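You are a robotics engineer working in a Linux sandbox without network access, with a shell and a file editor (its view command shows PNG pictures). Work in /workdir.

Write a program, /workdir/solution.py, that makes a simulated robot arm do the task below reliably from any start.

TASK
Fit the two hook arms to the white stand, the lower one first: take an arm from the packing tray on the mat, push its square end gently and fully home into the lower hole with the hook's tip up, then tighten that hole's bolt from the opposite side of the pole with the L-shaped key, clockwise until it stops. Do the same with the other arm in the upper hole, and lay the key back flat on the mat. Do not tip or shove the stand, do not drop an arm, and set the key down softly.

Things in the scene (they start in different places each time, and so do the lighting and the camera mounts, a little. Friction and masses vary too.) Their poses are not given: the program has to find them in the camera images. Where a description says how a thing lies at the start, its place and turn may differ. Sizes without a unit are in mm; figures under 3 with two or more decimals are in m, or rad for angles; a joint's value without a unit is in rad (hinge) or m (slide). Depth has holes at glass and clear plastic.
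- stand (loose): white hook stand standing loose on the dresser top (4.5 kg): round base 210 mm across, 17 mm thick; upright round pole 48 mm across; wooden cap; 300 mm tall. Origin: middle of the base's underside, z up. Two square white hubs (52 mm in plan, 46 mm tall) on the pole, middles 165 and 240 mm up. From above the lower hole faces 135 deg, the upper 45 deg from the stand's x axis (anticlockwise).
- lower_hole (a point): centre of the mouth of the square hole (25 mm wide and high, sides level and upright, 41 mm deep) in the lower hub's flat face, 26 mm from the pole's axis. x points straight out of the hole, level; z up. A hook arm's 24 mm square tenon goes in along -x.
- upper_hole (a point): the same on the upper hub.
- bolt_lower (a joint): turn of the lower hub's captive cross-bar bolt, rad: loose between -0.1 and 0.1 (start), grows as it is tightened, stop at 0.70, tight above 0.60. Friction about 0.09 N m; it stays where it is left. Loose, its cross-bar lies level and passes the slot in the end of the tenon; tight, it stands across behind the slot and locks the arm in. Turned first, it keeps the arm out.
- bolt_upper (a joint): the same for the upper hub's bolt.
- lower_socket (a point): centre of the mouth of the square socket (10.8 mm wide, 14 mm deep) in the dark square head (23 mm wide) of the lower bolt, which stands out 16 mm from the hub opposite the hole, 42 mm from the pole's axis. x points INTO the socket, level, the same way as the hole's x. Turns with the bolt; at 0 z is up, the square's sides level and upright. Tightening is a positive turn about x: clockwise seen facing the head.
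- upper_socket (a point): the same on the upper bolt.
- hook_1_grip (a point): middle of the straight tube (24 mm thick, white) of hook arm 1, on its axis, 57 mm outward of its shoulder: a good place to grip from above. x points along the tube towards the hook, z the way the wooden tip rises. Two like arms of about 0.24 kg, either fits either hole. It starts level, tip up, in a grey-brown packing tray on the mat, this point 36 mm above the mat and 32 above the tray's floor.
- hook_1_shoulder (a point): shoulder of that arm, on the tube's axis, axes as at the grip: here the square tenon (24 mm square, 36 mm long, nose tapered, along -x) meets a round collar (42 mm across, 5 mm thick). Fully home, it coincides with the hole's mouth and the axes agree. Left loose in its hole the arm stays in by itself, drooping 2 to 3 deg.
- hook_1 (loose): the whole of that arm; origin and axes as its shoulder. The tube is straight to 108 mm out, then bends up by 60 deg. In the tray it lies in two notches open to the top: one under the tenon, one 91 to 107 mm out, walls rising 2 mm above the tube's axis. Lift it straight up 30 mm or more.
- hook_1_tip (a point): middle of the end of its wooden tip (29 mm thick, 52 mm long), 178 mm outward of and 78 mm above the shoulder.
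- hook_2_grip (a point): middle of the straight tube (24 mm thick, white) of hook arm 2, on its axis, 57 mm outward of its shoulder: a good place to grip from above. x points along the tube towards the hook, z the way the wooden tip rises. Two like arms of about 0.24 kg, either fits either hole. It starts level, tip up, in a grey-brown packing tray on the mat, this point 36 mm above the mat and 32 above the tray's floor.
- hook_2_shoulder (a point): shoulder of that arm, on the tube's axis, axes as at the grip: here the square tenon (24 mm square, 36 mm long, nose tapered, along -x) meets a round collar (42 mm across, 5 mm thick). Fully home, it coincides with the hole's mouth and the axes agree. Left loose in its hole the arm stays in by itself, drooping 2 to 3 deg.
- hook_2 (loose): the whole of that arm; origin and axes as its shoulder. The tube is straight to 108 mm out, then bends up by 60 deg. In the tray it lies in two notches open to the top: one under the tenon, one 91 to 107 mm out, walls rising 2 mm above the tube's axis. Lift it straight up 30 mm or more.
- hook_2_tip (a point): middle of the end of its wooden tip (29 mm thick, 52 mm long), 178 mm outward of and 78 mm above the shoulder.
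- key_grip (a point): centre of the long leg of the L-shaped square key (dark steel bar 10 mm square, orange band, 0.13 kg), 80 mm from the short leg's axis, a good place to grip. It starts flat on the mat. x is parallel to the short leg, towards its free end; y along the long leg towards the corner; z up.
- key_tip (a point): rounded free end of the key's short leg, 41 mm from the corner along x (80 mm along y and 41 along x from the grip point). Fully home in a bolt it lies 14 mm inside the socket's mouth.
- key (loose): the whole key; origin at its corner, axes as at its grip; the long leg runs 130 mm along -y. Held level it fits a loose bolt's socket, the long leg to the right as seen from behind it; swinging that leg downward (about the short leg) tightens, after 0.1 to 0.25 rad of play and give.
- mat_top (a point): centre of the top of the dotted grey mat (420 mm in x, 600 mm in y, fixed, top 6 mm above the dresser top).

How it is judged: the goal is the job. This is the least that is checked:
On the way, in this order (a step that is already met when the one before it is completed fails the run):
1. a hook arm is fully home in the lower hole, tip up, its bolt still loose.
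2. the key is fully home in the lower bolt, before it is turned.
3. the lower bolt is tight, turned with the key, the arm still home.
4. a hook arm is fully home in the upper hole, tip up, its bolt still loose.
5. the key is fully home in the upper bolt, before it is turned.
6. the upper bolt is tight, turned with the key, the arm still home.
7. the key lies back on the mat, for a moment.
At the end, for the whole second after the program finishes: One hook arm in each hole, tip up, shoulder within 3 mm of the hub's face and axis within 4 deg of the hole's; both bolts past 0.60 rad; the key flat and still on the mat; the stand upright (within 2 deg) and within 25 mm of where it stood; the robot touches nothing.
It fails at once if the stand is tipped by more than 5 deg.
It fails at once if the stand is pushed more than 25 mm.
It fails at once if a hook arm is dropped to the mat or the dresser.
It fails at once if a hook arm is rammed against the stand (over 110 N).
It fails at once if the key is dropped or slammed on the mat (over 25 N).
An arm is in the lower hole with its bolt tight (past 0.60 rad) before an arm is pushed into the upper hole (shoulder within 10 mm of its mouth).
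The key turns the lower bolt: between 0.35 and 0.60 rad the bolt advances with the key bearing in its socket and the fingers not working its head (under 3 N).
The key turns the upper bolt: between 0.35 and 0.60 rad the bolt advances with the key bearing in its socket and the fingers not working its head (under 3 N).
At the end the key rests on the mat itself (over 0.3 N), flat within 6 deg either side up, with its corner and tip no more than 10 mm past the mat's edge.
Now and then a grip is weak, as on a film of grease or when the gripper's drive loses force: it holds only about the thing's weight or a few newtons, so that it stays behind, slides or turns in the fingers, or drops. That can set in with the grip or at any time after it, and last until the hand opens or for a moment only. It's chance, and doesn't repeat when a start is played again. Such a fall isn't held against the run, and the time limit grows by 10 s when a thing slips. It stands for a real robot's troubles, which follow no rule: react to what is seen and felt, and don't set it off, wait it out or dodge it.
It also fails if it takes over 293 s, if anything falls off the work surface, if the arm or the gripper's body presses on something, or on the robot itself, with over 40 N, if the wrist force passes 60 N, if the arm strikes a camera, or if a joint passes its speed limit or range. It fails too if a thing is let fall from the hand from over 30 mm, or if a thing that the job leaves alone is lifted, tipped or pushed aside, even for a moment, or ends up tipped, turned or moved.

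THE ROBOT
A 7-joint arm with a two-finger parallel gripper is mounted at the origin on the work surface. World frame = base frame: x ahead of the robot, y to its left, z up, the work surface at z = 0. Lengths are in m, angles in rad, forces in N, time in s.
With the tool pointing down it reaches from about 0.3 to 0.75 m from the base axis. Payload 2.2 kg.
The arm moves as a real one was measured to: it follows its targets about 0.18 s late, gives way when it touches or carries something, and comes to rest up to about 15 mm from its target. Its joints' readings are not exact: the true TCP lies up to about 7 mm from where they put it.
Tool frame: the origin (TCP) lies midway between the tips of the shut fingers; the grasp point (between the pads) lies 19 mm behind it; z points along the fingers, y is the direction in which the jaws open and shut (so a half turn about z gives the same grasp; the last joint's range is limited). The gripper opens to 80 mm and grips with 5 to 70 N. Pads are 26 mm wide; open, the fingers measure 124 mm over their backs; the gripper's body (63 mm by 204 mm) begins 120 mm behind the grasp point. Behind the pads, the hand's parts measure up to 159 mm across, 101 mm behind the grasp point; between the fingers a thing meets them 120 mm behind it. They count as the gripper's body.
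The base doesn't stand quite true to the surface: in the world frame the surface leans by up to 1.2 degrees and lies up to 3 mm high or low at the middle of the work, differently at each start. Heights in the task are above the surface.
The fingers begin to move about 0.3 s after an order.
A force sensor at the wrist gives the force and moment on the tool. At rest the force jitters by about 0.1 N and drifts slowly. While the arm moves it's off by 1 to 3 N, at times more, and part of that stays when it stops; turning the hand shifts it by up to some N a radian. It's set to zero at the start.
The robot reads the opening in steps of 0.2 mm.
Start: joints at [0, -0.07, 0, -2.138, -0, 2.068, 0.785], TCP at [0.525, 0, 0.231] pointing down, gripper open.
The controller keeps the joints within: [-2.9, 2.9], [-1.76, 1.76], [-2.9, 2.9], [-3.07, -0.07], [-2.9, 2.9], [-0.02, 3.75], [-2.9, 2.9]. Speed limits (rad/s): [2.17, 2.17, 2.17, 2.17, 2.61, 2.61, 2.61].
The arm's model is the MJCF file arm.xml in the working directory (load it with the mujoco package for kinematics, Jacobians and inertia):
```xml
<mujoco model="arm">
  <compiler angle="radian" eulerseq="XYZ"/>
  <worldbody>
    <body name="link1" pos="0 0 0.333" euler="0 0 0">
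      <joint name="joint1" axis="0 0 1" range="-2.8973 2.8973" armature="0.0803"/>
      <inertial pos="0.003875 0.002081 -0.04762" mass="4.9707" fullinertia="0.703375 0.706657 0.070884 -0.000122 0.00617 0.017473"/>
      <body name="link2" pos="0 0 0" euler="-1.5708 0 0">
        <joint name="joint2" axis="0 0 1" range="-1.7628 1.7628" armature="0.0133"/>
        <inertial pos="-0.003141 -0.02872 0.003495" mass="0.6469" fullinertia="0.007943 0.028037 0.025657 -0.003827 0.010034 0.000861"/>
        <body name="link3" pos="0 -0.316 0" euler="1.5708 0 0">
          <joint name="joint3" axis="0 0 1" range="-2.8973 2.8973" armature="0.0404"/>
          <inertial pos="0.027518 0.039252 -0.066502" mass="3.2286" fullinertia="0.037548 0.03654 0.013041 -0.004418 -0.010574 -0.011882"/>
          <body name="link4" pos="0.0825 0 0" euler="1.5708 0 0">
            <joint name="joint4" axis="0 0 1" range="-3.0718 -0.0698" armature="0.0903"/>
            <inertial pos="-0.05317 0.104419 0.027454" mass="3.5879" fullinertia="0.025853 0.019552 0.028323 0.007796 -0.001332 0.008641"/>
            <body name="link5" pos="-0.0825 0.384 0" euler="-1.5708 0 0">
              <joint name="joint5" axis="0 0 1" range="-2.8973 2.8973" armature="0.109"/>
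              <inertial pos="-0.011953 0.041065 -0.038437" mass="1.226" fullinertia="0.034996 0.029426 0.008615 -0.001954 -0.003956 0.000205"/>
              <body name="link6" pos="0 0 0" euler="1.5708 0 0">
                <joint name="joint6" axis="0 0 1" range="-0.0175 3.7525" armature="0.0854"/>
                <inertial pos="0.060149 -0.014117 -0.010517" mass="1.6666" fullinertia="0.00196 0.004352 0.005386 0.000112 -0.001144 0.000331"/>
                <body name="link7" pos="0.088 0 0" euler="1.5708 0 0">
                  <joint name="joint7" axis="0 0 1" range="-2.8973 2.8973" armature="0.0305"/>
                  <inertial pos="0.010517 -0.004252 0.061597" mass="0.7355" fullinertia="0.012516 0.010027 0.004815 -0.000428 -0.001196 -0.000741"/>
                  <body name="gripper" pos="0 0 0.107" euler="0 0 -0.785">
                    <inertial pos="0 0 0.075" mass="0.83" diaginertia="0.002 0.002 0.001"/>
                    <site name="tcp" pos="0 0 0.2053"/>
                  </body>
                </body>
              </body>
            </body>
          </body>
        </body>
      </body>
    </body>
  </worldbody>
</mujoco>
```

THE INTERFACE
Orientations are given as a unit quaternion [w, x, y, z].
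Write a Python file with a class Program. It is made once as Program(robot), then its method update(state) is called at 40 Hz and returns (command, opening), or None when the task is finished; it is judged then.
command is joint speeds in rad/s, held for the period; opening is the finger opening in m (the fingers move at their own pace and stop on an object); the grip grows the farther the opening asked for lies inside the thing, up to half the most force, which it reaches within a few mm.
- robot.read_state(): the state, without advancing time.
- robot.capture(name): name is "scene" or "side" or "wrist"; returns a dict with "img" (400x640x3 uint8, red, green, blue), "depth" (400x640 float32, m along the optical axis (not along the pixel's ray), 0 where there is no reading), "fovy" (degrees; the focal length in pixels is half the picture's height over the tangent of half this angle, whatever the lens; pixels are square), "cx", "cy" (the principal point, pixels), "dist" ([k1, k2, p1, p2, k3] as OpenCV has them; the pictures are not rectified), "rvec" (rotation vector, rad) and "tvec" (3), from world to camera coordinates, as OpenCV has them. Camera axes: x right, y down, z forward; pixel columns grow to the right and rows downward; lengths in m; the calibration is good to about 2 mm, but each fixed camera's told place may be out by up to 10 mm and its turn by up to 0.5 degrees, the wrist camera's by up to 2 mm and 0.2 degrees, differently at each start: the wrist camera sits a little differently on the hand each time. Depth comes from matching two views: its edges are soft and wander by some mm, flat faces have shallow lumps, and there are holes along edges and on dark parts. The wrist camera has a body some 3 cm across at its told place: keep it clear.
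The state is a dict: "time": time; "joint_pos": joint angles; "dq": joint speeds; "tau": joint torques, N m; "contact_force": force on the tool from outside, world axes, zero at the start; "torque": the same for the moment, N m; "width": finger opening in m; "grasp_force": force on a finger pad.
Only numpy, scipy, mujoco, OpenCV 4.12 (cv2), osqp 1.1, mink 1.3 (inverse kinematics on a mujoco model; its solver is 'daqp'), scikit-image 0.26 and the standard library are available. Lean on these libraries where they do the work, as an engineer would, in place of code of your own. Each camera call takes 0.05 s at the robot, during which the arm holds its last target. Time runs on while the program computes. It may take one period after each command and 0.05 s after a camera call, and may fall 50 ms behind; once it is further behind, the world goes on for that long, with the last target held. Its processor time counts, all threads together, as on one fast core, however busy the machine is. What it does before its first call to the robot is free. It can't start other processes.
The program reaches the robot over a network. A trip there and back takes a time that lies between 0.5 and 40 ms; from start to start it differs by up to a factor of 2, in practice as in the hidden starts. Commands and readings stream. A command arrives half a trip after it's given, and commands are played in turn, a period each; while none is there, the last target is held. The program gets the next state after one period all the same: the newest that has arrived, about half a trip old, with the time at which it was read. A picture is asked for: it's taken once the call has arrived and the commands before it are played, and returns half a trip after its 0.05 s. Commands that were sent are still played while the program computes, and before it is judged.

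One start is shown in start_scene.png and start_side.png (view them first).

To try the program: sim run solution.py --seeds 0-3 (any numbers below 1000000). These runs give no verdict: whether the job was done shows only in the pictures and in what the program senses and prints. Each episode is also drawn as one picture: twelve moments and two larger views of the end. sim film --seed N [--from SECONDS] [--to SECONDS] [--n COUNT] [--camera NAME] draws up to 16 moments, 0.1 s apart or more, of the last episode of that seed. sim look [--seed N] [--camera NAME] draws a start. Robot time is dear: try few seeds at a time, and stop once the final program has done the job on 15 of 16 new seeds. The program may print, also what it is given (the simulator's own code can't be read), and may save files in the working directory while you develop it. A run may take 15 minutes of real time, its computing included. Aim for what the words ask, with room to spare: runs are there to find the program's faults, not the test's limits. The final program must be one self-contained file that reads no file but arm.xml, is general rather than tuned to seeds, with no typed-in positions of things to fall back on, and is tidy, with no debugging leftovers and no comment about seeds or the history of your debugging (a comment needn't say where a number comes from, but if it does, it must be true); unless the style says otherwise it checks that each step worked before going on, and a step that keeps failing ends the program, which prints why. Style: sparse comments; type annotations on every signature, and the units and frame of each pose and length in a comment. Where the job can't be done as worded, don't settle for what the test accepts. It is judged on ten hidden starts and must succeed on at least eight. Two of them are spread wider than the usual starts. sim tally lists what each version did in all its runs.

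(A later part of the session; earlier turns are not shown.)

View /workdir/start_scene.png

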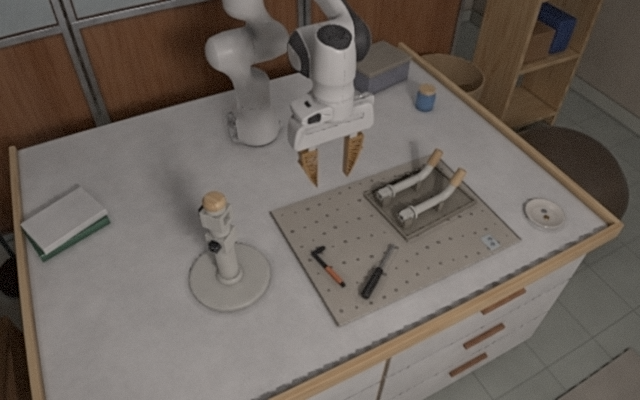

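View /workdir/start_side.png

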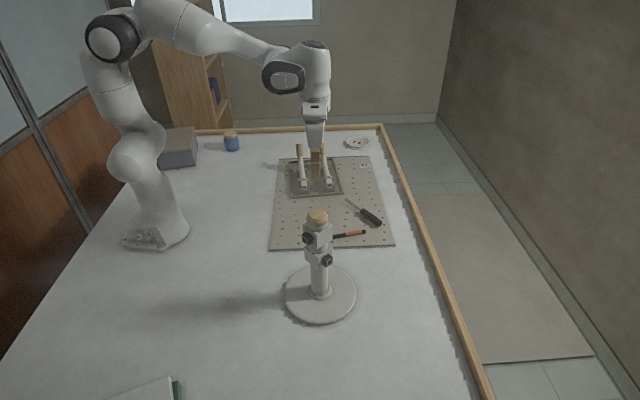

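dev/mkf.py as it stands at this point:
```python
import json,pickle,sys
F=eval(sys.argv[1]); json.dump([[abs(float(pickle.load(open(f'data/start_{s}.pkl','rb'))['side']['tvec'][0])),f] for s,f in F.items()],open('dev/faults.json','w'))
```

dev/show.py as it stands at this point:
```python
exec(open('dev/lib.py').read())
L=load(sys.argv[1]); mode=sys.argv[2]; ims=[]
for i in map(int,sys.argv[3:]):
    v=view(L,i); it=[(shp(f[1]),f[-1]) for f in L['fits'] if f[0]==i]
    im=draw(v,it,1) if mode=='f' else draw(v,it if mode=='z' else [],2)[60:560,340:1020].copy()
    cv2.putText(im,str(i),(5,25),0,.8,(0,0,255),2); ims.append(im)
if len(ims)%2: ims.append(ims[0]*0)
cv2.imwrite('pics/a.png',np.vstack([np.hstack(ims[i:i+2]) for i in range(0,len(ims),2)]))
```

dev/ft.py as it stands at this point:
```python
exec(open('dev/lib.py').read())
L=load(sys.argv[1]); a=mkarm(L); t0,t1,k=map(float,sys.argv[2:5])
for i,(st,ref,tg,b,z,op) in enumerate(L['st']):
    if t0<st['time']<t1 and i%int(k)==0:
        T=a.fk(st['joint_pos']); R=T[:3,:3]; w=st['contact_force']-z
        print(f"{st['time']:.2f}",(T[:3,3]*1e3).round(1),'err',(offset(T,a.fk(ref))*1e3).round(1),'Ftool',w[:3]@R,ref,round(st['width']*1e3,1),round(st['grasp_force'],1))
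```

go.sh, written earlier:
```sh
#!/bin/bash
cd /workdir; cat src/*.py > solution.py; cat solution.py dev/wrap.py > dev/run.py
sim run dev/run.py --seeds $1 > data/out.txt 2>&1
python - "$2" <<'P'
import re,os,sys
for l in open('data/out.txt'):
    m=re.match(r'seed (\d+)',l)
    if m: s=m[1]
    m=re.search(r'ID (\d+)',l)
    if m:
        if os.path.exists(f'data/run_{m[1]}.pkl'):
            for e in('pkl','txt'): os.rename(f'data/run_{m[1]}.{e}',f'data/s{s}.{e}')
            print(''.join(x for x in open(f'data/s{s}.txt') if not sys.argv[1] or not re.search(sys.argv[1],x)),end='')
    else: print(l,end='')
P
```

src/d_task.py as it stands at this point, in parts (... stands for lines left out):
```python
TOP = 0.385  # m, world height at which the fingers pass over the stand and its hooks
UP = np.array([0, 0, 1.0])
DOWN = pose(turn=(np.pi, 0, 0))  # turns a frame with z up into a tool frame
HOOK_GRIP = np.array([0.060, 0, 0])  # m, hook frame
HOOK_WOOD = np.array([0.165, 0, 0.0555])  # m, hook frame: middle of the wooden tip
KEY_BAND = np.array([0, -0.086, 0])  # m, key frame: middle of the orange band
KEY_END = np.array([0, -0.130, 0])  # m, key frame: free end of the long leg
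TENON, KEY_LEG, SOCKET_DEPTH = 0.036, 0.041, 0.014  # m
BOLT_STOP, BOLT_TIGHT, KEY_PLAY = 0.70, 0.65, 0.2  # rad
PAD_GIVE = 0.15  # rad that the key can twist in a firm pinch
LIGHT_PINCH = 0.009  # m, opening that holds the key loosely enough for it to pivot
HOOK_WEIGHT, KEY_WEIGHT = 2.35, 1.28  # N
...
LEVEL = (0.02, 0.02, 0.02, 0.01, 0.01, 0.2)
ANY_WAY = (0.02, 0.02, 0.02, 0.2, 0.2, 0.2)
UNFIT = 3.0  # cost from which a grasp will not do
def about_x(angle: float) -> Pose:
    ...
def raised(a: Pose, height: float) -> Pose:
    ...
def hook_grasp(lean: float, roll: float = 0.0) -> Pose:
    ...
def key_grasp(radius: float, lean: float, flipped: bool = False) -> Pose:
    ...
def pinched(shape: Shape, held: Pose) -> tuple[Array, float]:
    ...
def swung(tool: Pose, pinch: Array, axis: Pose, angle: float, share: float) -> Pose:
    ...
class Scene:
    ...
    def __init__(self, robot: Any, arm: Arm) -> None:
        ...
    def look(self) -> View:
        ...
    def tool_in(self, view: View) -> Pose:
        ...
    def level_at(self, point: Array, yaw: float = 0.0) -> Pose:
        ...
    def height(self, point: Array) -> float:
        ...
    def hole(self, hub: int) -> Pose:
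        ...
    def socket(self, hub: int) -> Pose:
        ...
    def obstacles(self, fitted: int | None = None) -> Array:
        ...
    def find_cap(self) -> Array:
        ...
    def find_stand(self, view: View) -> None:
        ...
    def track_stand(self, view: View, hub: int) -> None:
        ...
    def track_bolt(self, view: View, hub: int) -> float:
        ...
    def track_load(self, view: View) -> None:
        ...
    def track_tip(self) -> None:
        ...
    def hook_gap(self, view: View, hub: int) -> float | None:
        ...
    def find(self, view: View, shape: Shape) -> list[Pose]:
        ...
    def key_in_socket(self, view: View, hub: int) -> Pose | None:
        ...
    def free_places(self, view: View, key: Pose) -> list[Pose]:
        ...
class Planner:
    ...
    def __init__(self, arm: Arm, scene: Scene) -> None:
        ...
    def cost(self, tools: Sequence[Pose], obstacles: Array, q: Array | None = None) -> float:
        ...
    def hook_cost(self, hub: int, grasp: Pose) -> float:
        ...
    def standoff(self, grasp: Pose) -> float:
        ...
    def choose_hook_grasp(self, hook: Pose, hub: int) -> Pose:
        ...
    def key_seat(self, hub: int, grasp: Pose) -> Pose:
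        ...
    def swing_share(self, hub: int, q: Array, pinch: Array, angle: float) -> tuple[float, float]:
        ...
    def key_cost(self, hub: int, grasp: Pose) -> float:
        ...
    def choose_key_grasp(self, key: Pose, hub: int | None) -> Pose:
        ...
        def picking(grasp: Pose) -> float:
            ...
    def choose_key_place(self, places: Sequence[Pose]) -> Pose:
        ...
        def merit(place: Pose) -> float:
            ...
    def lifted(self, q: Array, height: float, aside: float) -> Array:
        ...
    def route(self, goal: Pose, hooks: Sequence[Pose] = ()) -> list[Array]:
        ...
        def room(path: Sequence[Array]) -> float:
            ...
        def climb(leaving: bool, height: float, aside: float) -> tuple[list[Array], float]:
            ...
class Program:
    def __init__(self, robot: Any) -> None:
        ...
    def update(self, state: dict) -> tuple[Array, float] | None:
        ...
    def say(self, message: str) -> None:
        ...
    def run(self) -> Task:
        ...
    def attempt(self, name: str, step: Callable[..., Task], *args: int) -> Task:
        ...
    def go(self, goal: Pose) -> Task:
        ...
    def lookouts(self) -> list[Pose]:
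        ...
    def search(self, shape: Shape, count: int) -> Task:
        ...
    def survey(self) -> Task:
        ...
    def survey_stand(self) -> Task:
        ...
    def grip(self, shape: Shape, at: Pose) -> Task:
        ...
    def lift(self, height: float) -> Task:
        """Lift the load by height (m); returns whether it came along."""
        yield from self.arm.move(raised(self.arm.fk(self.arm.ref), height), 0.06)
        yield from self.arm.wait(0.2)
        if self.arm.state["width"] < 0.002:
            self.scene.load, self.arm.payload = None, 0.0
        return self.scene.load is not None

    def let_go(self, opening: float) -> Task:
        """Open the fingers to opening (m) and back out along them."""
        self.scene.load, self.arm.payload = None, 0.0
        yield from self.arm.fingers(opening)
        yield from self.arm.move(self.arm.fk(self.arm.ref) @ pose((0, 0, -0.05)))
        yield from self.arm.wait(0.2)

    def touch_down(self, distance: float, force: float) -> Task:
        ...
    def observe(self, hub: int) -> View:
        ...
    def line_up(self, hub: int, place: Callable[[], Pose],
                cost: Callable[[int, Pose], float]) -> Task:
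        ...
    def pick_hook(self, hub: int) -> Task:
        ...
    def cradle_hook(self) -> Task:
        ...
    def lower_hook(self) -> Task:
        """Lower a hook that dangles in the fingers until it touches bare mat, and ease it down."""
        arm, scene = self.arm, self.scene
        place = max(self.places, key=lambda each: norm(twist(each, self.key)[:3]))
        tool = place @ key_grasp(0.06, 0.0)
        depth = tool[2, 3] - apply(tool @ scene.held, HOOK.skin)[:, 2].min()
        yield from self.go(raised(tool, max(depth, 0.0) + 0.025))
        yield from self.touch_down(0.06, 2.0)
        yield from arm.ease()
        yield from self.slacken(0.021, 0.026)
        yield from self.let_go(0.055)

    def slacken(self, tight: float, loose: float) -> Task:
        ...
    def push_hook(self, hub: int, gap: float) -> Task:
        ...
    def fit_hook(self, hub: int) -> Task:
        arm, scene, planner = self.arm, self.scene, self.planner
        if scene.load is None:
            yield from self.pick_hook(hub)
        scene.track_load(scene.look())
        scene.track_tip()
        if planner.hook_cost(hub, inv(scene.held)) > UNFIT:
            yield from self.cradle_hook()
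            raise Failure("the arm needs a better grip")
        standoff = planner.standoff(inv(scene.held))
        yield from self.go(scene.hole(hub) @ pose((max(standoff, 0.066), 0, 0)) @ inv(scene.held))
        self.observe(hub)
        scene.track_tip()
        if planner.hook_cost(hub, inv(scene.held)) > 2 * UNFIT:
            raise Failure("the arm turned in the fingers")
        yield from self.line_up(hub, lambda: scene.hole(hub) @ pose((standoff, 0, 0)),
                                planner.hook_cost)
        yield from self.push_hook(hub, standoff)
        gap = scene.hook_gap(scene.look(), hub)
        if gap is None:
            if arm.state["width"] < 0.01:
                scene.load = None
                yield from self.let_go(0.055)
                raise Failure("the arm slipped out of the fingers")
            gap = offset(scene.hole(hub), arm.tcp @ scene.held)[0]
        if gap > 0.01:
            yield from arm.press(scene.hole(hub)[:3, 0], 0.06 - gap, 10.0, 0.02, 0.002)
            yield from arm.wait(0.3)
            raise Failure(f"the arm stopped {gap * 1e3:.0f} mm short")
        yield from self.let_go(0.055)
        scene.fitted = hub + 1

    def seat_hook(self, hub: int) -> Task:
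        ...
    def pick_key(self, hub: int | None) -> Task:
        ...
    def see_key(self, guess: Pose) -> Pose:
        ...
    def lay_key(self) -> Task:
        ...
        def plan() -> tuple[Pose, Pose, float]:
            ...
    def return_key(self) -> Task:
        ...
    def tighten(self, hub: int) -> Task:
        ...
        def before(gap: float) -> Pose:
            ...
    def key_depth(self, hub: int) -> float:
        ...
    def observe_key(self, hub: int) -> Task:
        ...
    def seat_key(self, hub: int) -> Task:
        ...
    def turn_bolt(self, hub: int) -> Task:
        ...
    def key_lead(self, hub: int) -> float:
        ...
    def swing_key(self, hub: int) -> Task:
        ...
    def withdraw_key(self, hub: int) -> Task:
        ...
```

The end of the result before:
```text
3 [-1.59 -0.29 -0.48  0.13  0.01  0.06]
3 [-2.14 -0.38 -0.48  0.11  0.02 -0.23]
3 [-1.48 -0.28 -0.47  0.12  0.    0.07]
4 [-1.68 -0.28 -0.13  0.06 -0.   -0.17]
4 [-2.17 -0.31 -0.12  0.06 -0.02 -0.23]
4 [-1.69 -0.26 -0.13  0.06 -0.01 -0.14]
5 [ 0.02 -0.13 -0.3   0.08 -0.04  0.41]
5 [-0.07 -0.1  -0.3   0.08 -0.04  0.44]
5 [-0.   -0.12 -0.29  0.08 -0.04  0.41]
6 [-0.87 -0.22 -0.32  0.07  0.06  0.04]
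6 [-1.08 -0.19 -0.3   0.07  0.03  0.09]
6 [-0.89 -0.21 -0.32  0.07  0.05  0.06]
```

```bash
cd /workdir; python - <<'E'
exec(open('dev/rep.py').read())
rep('src/d_task.py','''    def let_go(self, opening: float) -> Task:
        """Open the fingers to opening (m) and back out along them."""''','''    def let_go(self, opening: float, back: float = 0.05) -> Task:
        """Open the fingers to opening (m) and draw back (m) along them."""''','self.arm.ref) @ pose((0, 0, -0.05))','self.arm.ref) @ pose((0, 0, -back))','''                scene.load = None
                yield from self.let_go(0.055)''','''                yield from self.let_go(0.055)''')
E
python dev/mkf.py "{0:[('goH',0,1.8,.8,.04),('seat_keyK',0,2.4,.7,.016)],2:[('goK',0,2.0,.7,.03)],8:[('goK',0,1.5,.6,.0098),('goH',1,.8,.5,.0238)],9:[('goH',1,1.3,.8,.04),('swing_keyK',0,1.5,.7,.016)]}"; time dev/go.sh 0,2,8,9 'route|fingers 0|held|collar|press' dev/fault.py
```

```text
seed 0: ran (190.51 s, 9.64 s of it while the program computed)
  peaks (forces smoothed over 0.04 s; joint_speed as a share of its limit): {'wrist_N': 7.31, 'joint_speed': 0.62}
  printed:
   1.9 [2]    . find [array([502.2, 156.8,  50.3,  -0.7,  -1.6,  98.8]), array([600.5, 172.2,  51.6,  -1.3,  -2. ,  98.5])]
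   1.9 [3]    . find [array([516.8, -30.3,  16.9,   0.1,  -0.9,  87.5])]
   1.9 [4] finding the parts: ok
   5.2 [5]    . STAND [ 543.4 -324.4    3.1    0.2   -0.3  -12.6]
   5.2 [5] finding the stand: ok
   5.2 [5]    . place 33 [516.8 -30.3  16.9  -0.1  -1.   87.5]
   5.2 [5]    . GRASP hook z [-0.3   0.   -0.96] cost 0.00
  18.4 [9] INJECT goH 0.04
  18.7 [9]    . WEAK True 9.0 w 21.9
  20.1 [10] fitting the lower arm: it slipped out of the fingers
  20.1 [10]    . WEAK False 0.0 w 0.4
  22.4 [11]    . find [array([ 470.3, -123.5,   27. ,  -56.4,  -79.8,   87.9]), array([598.2, 170.1,  52.2,  -0.9,  -1.2,  98.8])]
  22.4 [11]    . GRASP hook z [ 0.    1.   -0.08] cost inf
  38.2 [16] fitting the lower arm: the arm needs a better grip
  38.2 [16]    . GRASP hook z [-0.39  0.67 -0.63] cost 0.00
  62.2 [26] fitting the lower arm: ok
  62.2 [27]    . SEAT [ 1.1 -0.2 -1.  -0.6  2.8 -0. ]
  62.2 [27] checking that the lower arm is home: ok
  62.2 [27]    . GRASP key z [ 0. -0. -1.] r -0.075 cost 0.62
  81.0 [30]    . BOLT 0.015 key [-21.8 -13.9   0.5  -0.6  -0.5  -0.9] F [-0.45 -0.9  -1.2 ]
  87.5 [32] INJECT seat_keyK 0.016
  87.9 [32]    . WEAK True 8.3 w 8.4
  88.4 [32]    . WEAK False 0.0 w 16.1
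  89.9 [33]    . BOLT 0.085 key [22.1  0.1 15.4  0.8 -0.3  0.1] F [0.08 0.14 1.24]
  89.9 [33] the key slipped and hangs in the socket; gripping it again
  95.2 [33] the grip is weak; gripping again
  97.3 [34]    . BOLT 0.075 key [12.8 -0.6  1.6 13.5 -8.4  1.4] F [-0.03 -0.23  0.94]
  97.3 [34]    . SWING 0.66 [ 0.84  0.   -4.42] [0.6 0.3]
 101.1 [35]    . SLIP [ 4.3 -7.4 32.5 26.1 -1.9 -3.4] [0.69 0.  ] w 9.0 g 4
 101.1 [35]    . BOLT 0.710 key [12.8 -1.2  1.3 51.4 -9.7 -1.9] F [ 0.33 -1.71  1.96]
 106.5 [36]    . BOLT 0.710 key [-23.7  28.4  -6.1  42.4  -8.   -0.2] F [ 0.17  0.01 -0.1 ]
 106.5 [36] tightening the lower bolt: ok
 120.9 [39]    . LAID [ 0.5 -0.8 -0.4 -0.1  0.6 -0.7]
 120.9 [39] laying the key back: ok
 120.9 [39]    . GRASP hook z [-0.3   0.   -0.96] cost 0.22
 144.5 [49] fitting the upper arm: ok
 144.5 [50]    . SEAT [ 1.4  0.2 -0.9 -0.6  2.9  0.7]
 144.5 [50] checking that the upper arm is home: ok
 144.5 [50]    . GRASP key z [ 0.   -0.34 -0.94] r -0.075 cost 0.14
 162.8 [53]    . BOLT -0.010 key [-19.4  -2.    3.1  -0.3   0.2   0.7] F [-0.69  1.41 -1.26]
 167.9 [55]    . BOLT -0.035 key [14.6  0.9 -0.1 -0.9 -0.1  3.4] F [-2.17 -0.46 -0.15]
 167.9 [55]    . SWING 0.92 [ 2.32  0.   -5.16] [0.21 0.85]
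 172.4 [56]    . BOLT 0.680 key [14.7  0.3  0.4 47.  -4.   1. ] F [-2.81 -2.68 -0.68]
 175.4 [57]    . BOLT 0.695 key [-19.8   2.5  -5.3  38.4  -0.8  -0. ] F [0.39 0.06 0.29]
 175.4 [57] tightening the upper bolt: ok
 188.1 [60]    . LAID [ 0.5 -0.9 -0.1 -0.1  1.1 -1. ]
 188.1 [60] laying the key back: ok
 188.1 [60] done
seed 2: ran (143.81 s, 11.18 s of it while the program computed)
  peaks (forces smoothed over 0.04 s; joint_speed as a share of its limit): {'wrist_N': 5.25, 'joint_speed': 0.62}
  printed:
   1.9 [2]    . find [array([472.2, 185.1,  46.1,  -1.3,  -1.4,  65.1]), array([563.6, 143. ,  46.9,  -0.3,  -1. ,  65.6])]
   1.9 [3]    . find [array([460.7,  17.2,  12.8,  -0.4,  -1. ,  81.2])]
   1.9 [4] finding the parts: ok
   4.9 [5]    . STAND [ 566.5 -264.2   -1.2    0.2   -0.7   -6.3]
   4.9 [5] finding the stand: ok
   4.9 [5]    . place 37 [500.7  17.2  13.4  -0.3  -1.2  81.2]
   4.9 [5]    . GRASP hook z [-0.39  0.   -0.92] cost 0.00
  26.9 [14] fitting the lower arm: ok
  26.9 [15]    . SEAT [ 1.4 -0.2 -0.1 -0.4  2.8  0.5]
  26.9 [15] checking that the lower arm is home: ok
  26.9 [15]    . GRASP key z [ 0. -0. -1.] r -0.075 cost 0.60
  41.6 [17] INJECT goK 0.03
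  41.9 [17]    . WEAK True 7.9 w 8.4
  45.2 [18] tightening the lower bolt: it slipped out of the fingers
  45.2 [18]    . WEAK False 0.0 w 0.4
  48.5 [19]    . find []
  50.6 [20]    . find []
  52.4 [21]    . find []
  54.4 [22]    . find []
  57.0 [23]    . find []
  58.9 [24]    . find []
  62.2 [25]    . find []
  62.2 [25] tightening the lower bolt: it is nowhere in sight
  64.9 [26]    . find []
  67.0 [27]    . find []
  68.8 [28]    . find []
  70.8 [29]    . find []
  73.3 [30]    . find []
  75.2 [31]    . find []
  78.5 [32]    . find []
  78.5 [32] tightening the lower bolt: it is nowhere in sight
  81.2 [33]    . find []
  83.3 [34]    . find []
  85.1 [35]    . find []
  87.0 [36]    . find []
  89.5 [37]    . find []
  91.4 [38]    . find []
  94.7 [39]    . find []
  94.7 [39] tightening the lower bolt: it is nowhere in sight
  97.4 [40]    . find []
  99.5 [41]    . find []
 101.3 [42]    . find []
 103.3 [43]    . find []
 105.8 [44]    . find []
 107.7 [45]    . find []
 111.0 [46]    . find []
 111.0 [46] tightening the lower bolt: it is nowhere in sight
 113.7 [47]    . find []
 115.8 [48]    . find []
 117.7 [49]    . find []
 119.7 [50]    . find []
 122.2 [51]    . find []
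 124.1 [52]    . find []
 127.4 [53]    . find []
 127.4 [53] tightening the lower bolt: it is nowhere in sight
 130.1 [54]    . find [array([ 709. , -144.7,    7.3,   10.4,    8.6,  -96.5])]
 130.1 [54]    . GRASP key z [ 0.   -0.25 -0.97] r -0.060 cost 18.52
 141.2 [56] tightening the lower bolt: it cannot be made out between the fingers
 141.2 [57] tightening the lower bolt: it cannot be made out between the fingers
 141.2 [57] giving up: tightening the lower bolt keeps failing: it cannot be made out between the fingers
seed 8: ran (62.75 s, 4.52 s of it while the program computed)
  peaks (forces smoothed over 0.04 s; joint_speed as a share of its limit): {'wrist_N': 6.85, 'joint_speed': 0.62}
  printed:
   1.9 [2]    . find [array([465.9, 140.7,  46.2,  -0.7,  -0.2,  80.1]), array([564.1, 123.4,  46.7,  -0.8,  -0. ,  80.1])]
   1.9 [3]    . find [array([495.5, -25.8,  16. ,  -0.6,   0. ,  91.2])]
   1.9 [4] finding the parts: ok
   5.1 [5]    . STAND [ 474.2 -276.8    5.4   -0.8   -0.     2.3]
   5.1 [5] finding the stand: ok
   5.1 [5]    . place 29 [455.5 -25.8  15.8  -0.5   0.1  91.2]
   5.1 [5]    . GRASP hook z [-0.39  0.   -0.92] cost 0.01
  27.9 [14] fitting the lower arm: ok
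  27.9 [15]    . SEAT [ 1.3 -0.2 -0.8 -0.5  2.6  0.3]
  27.9 [15] checking that the lower arm is home: ok
  27.9 [15]    . GRASP key z [ 0. -0. -1.] r -0.075 cost 0.20
  42.1 [17] INJECT goK 0.0098
  42.5 [17]    . WEAK True 8.2 w 8.4
  45.6 [18] tightening the lower bolt: it slipped out of the fingers
  45.6 [18]    . WEAK False 0.0 w 0.4
  48.7 [19]    . find [array([ 585.7, -220.2,   13.2,   -1.8,   -3.1,  164.9])]
  48.7 [19]    . GRASP key z [ 0. -0. -1.] r -0.075 cost 0.19
  59.4 [21] tightening the lower bolt: it cannot be made out between the fingers
  59.4 [22] tightening the lower bolt: it cannot be made out between the fingers
  59.4 [23] tightening the lower bolt: it cannot be made out between the fingers
  59.4 [24] tightening the lower bolt: it cannot be made out between the fingers
  59.4 [25] tightening the lower bolt: it cannot be made out between the fingers
  59.4 [26] tightening the lower bolt: it cannot be made out between the fingers
  59.4 [27] tightening the lower bolt: it cannot be made out between the fingers
  59.4 [27] giving up: tightening the lower bolt keeps failing: it cannot be made out between the fingers
seed 9: ran (128.17 s, 11.08 s of it while the program computed)
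  peaks (forces smoothed over 0.04 s; joint_speed as a share of its limit): {'wrist_N': 6.94, 'joint_speed': 0.62}
  printed:
   1.9 [2]    . find [array([537.4, 193.1,  41.8,  -0.6,   1.1, 108.4]), array([632.3, 224.2,  42. ,  -1.3,   0.4, 108.1])]
   1.9 [3]    . find [array([525.1, -33. ,  11.8,   0.1,  -0.5,  87.6])]
   1.9 [4] finding the parts: ok
   5.3 [5]    . STAND [ 519.2 -354.9    3.5   -1.1    0.2   -7.9]
   5.3 [5] finding the stand: ok
   5.3 [5]    . place 55 [525.1 -33.   11.8  -0.5   0.4  87.6]
   5.3 [5]    . GRASP hook z [-0.3   0.   -0.96] cost 0.00
  26.2 [14] fitting the lower arm: ok
  26.2 [15]    . SEAT [ 2.  -0.9  0.3 -0.3  2.8 -0. ]
  26.2 [15] checking that the lower arm is home: ok
  26.2 [15]    . GRASP key z [ 0. -0. -1.] r -0.075 cost 0.42
  43.9 [18]    . BOLT 0.070 key [-27.5  -7.4   6.2  -0.5   0.2  -1.5] F [-0.32  0.14 -1.1 ]
  49.9 [20]    . BOLT 0.080 key [14.1  0.2  0.6  4.1 -0.2  0.6] F [-2.43 -0.12  0.19]
  49.9 [20]    . SWING 0.83 [-0.   0.  -4.5] [0.35 0.7 ]
  51.5 [20] INJECT swing_keyK 0.016
  54.0 [21]    . BOLT 0.180 key [13.1  1.7  9.1 17.  -0.1  0.1] F [ 0.07 -0.01  0.87]
  54.0 [21] the key slipped and hangs in the socket; gripping it again
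  58.9 [22]    . BOLT 0.180 key [13.8 -0.3  1.6 18.9 -4.8  0.3] F [ 1.45 -0.    1.53]
  58.9 [22]    . SWING 0.57 [-0.   0.  -5.5] [0.4 0.4]
  62.3 [23]    . SLIP [ 1.9 -4.1 23.6 18.2 -3.2 -1.4] [0.48 0.  ] w 9.2 g 5
  62.3 [23]    . BOLT 0.705 key [13.9 -1.   1.6 50.4 -7.4 -1.9] F [ 0.47 -1.98  2.31]
  68.4 [24]    . BOLT 0.700 key [-24.5  35.9  -5.2  43.9  -4.9   0.3] F [ 0.01 -0.15  0.03]
  68.4 [24] tightening the lower bolt: ok
  82.5 [27]    . LAID [-0.6 -0.9  0.5  0.  -0.8 -0.1]
  82.5 [27] laying the key back: ok
  82.5 [27]    . GRASP hook z [-0.3   0.   -0.96] cost 0.10
  93.7 [31] INJECT goH 0.04
  94.1 [31]    . WEAK True 8.8 w 21.9
  95.7 [32] fitting the upper arm: it slipped out of the fingers
  95.7 [32]    . WEAK False 0.0 w 0.4
  99.2 [33]    . find [array([645. , -32.4,  28.5,  64.3,  58.9,  61.2])]
  99.2 [33]    . GRASP hook z [ 0.   -0.99 -0.14] cost inf
 116.3 [38] fitting the upper arm: the arm needs a better grip
 116.3 [38]    . GRASP hook z [ 0.1  -0.71 -0.69] cost 0.00
 116.3 [38] fitting the upper arm: a pose is out of the arm's reach
 119.5 [39]    . find [array([541. , 195.8,  43.8,  65.5,  92.9,  74.2])]
 119.5 [39]    . GRASP hook z [ 0.2  -0.82 -0.53] cost inf
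 119.5 [39] fitting the upper arm: a pose is out of the arm's reach
 121.0 [40]    . find [array([541. , 195.8,  43.6,  65.9,  93. ,  74.2])]
 121.0 [40]    . GRASP hook z [ 0.2  -0.82 -0.53] cost inf
 121.0 [40] fitting the upper arm: a pose is out of the arm's reach
 122.6 [41]    . find [array([541.1, 195.6,  43.7,  65.2,  92.4,  74.7])]
 122.6 [41]    . GRASP hook z [ 0.2  -0.82 -0.54] cost inf
 122.6 [41] fitting the upper arm: a pose is out of the arm's reach
 124.1 [42]    . find [array([541.1, 195.6,  43.7,  65.5,  92.7,  74.4])]
 124.1 [42]    . GRASP hook z [ 0.2  -0.82 -0.54] cost inf
 124.1 [42] fitting the upper arm: a pose is out of the arm's reach
 125.5 [43]    . find [array([541. , 195.5,  43.7,  65.6,  92.9,  74.4])]
 125.5 [43]    . GRASP hook z [ 0.2  -0.82 -0.53] cost inf
 125.5 [43] fitting the upper arm: a pose is out of the arm's reach
 125.5 [43] giving up: fitting the upper arm keeps failing: a pose is out of the arm's reach
seed 0 drawn, picture: /workdir/pics/film_33_0.png
seed 2 drawn, picture: /workdir/pics/film_33_2.png
seed 8 drawn, picture: /workdir/pics/film_33_8.png
seed 9 drawn, picture: /workdir/pics/film_33_9.png
4 run

real	5m13.285s
user	0m0.063s
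sys	0m0.030s
```

```bash
cd /workdir; python dev/show.py 2 f 19 54 55 56; cp pics/a.png pics/b.png;  python dev/show.py 8 f 20 21; python -c "
import cv2,numpy as np
cv2.imwrite('pics/a.png',np.vstack([cv2.imread('pics/b.png'),cv2.imread('pics/a.png')]))"; grep -A8 'GRASP key' data/s8.txt | tail -9; python dev/ft.py 9 62 68.5 12
```

View /workdir/pics/a.png

```text
  48.7 [19]    . GRASP key z [ 0. -0. -1.] r -0.075 cost 0.19
  48.7 [19]    . route top 0.37 room 53 q [-0.25  0.43  0.   -1.96  0.06  2.4   2.32]
  55.9 [20]    . press True 8.1 F -2.6 of 2.7
  57.5 [20]    . fingers 0.009 w 9.2 g 5.2
  58.0 [20]    . fingers 0.0 w 7.7 g 35.0
  59.4 [21] tightening the lower bolt: it cannot be made out between the fingers
  59.4 [22] tightening the lower bolt: it cannot be made out between the fingers
  59.4 [23] tightening the lower bolt: it cannot be made out between the fingers
  59.4 [24] tightening the lower bolt: it cannot be made out between the fingers
62.13 [ 594.2 -377.1  103.9] err [-0.4 -0.2 -0.1 -0.1 -3.8 -1.6] Ftool [-0.99  0.71 -3.49] [-0.17  1.15 -0.5  -0.7  -0.03  1.47  2.8 ] 9.2 4.9
62.69 [ 594.2 -377.2  103.9] err [-0.5 -0.1 -0.4 -0.1 -5.1 -1.7] Ftool [-0.77  0.72 -2.83] [-0.17  1.15 -0.5  -0.7  -0.03  1.47  2.8 ] 9.2 4.9
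62.99 [ 596.9 -375.6  106.5] err [ -1.3   0.6  -2.8  -0.6 -15.3  -4.3] Ftool [-1.25  0.75 -0.81] [-0.17  1.13 -0.5  -0.72 -0.02  1.48  2.8 ] 9.2 4.9
63.29 [ 599.6 -374.1  109.1] err [-0.9  1.1 -1.6 -0.2 -5.3 -4.5] Ftool [-0.04  0.52 -0.53] [-0.17  1.12 -0.49 -0.72 -0.01  1.48  2.79] 9.2 4.9
63.59 [ 599.6 -373.8  109.1] err [-0.7  0.7 -1.6  0.5 -4.4 -3.1] Ftool [ 0.23  0.5  -0.79] [-0.17  1.12 -0.49 -0.72 -0.01  1.48  2.79] 9.2 4.9
63.89 [ 599.8 -373.4  108.9] err [-0.3  0.6 -1.6  0.6 -4.  -2.5] Ftool [-0.62  0.37 -0.4 ] [-0.17  1.12 -0.49 -0.72 -0.01  1.48  2.79] 7.5 34.9
64.19 [ 602.  -375.2  109.4] err [ 0.1 -1.9 -1.  -1.8 -0.8 -0.6] Ftool [-0.28  0.45 -0.43] [-0.21  1.18 -0.49 -0.6  -0.    1.43  2.79] 7.5 34.9
64.49 [ 602.9 -380.9  107.1] err [ 0.8  0.1 -2.6  2.8 -0.2  0.5] Ftool [-0.21 -0.21 -1.41] [-0.22  1.21 -0.49 -0.55 -0.    1.41  2.78] 7.5 35.0
64.79 [ 604.2 -383.3  109. ] err [ 1.8  0.1  0.7 -1.6  3.3  1.5] Ftool [ 0.14 -0.56 -0.21] [-0.23  1.21 -0.49 -0.55 -0.    1.41  2.78] 7.5 34.9
65.09 [ 602.8 -386.5  109.2] err [ 1.3 -0.8  1.1 -0.7  0.5  0.8] Ftool [-0.32  0.23 -0.33] [-0.23  1.21 -0.49 -0.55 -0.    1.42  2.78] 7.5 34.9
65.39 [ 601.1 -391.3  108.7] err [ 0.1 -0.5  0.4  1.3  1.1 -0.3] Ftool [-0.32  0.04 -0.15] [-0.23  1.21 -0.49 -0.55 -0.    1.42  2.77] 7.5 34.9
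65.69 [ 600.5 -394.7  108.8] err [ 0.1 -0.7  1.   1.2  1.6 -0.4] Ftool [-0.12  0.26 -0.21] [-0.24  1.21 -0.49 -0.55 -0.    1.43  2.77] 7.5 34.9
65.99 [ 599.9 -397.9  108. ] err [ 0.6 -0.9  0.8  0.9  0.7 -0. ] Ftool [-0.21  0.38  0.04] [-0.24  1.21 -0.5  -0.55 -0.    1.43  2.76] 7.5 34.9
66.29 [ 599.  -401.8  107. ] err [ 0.7 -0.7  0.2  0.8 -0.   0. ] Ftool [ 0.17 -0.17 -0.18] [-0.25  1.21 -0.5  -0.55 -0.    1.44  2.76] 7.5 34.9
66.59 [ 598.2 -405.4  106.7] err [ 0.5 -0.7  0.3  0.8 -0.  -0. ] Ftool [-0.27  0.44 -0.53] [-0.25  1.22 -0.5  -0.55 -0.    1.44  2.75] 7.5 34.9
66.89 [ 597.5 -408.8  106.4] err [ 0.5 -0.7  0.4  0.8  0.1 -0. ] Ftool [ 0.04 -0.13  0.32] [-0.26  1.22 -0.5  -0.55 -0.    1.45  2.75] 7.5 34.9
67.19 [ 596.8 -412.2  105.8] err [ 0.6 -0.7  0.3  0.8  0.1  0. ] Ftool [-0.42  0.11 -0.03] [-0.26  1.22 -0.5  -0.55 -0.    1.45  2.75] 7.5 34.9
67.49 [ 596.  -415.6  105.4] err [ 0.6 -0.7  0.3  0.8  0.1 -0. ] Ftool [ 0.14  0.36 -0.3 ] [-0.26  1.22 -0.5  -0.55 -0.    1.46  2.74] 7.5 34.9
67.79 [ 595.3 -418.9  105.1] err [ 0.6 -0.7  0.4  0.8  0.1  0. ] Ftool [ 0.02  0.44 -0.11] [-0.27  1.22 -0.5  -0.55 -0.    1.46  2.74] 7.5 34.9
68.09 [ 594.6 -422.2  104.7] err [ 0.5 -0.6  0.3  0.8  0.1 -0.1] Ftool [-0.17 -0.11  0.21] [-0.27  1.22 -0.5  -0.55 -0.    1.47  2.74] 7.5 34.9
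68.39 [ 594.2 -423.6  104.5] err [-0.2  0.1 -0.2  0.3  0.3 -0.2] Ftool [-0.31  0.25 -0.14] [-0.27  1.22 -0.5  -0.55 -0.    1.47  2.74] 7.5 34.9
```

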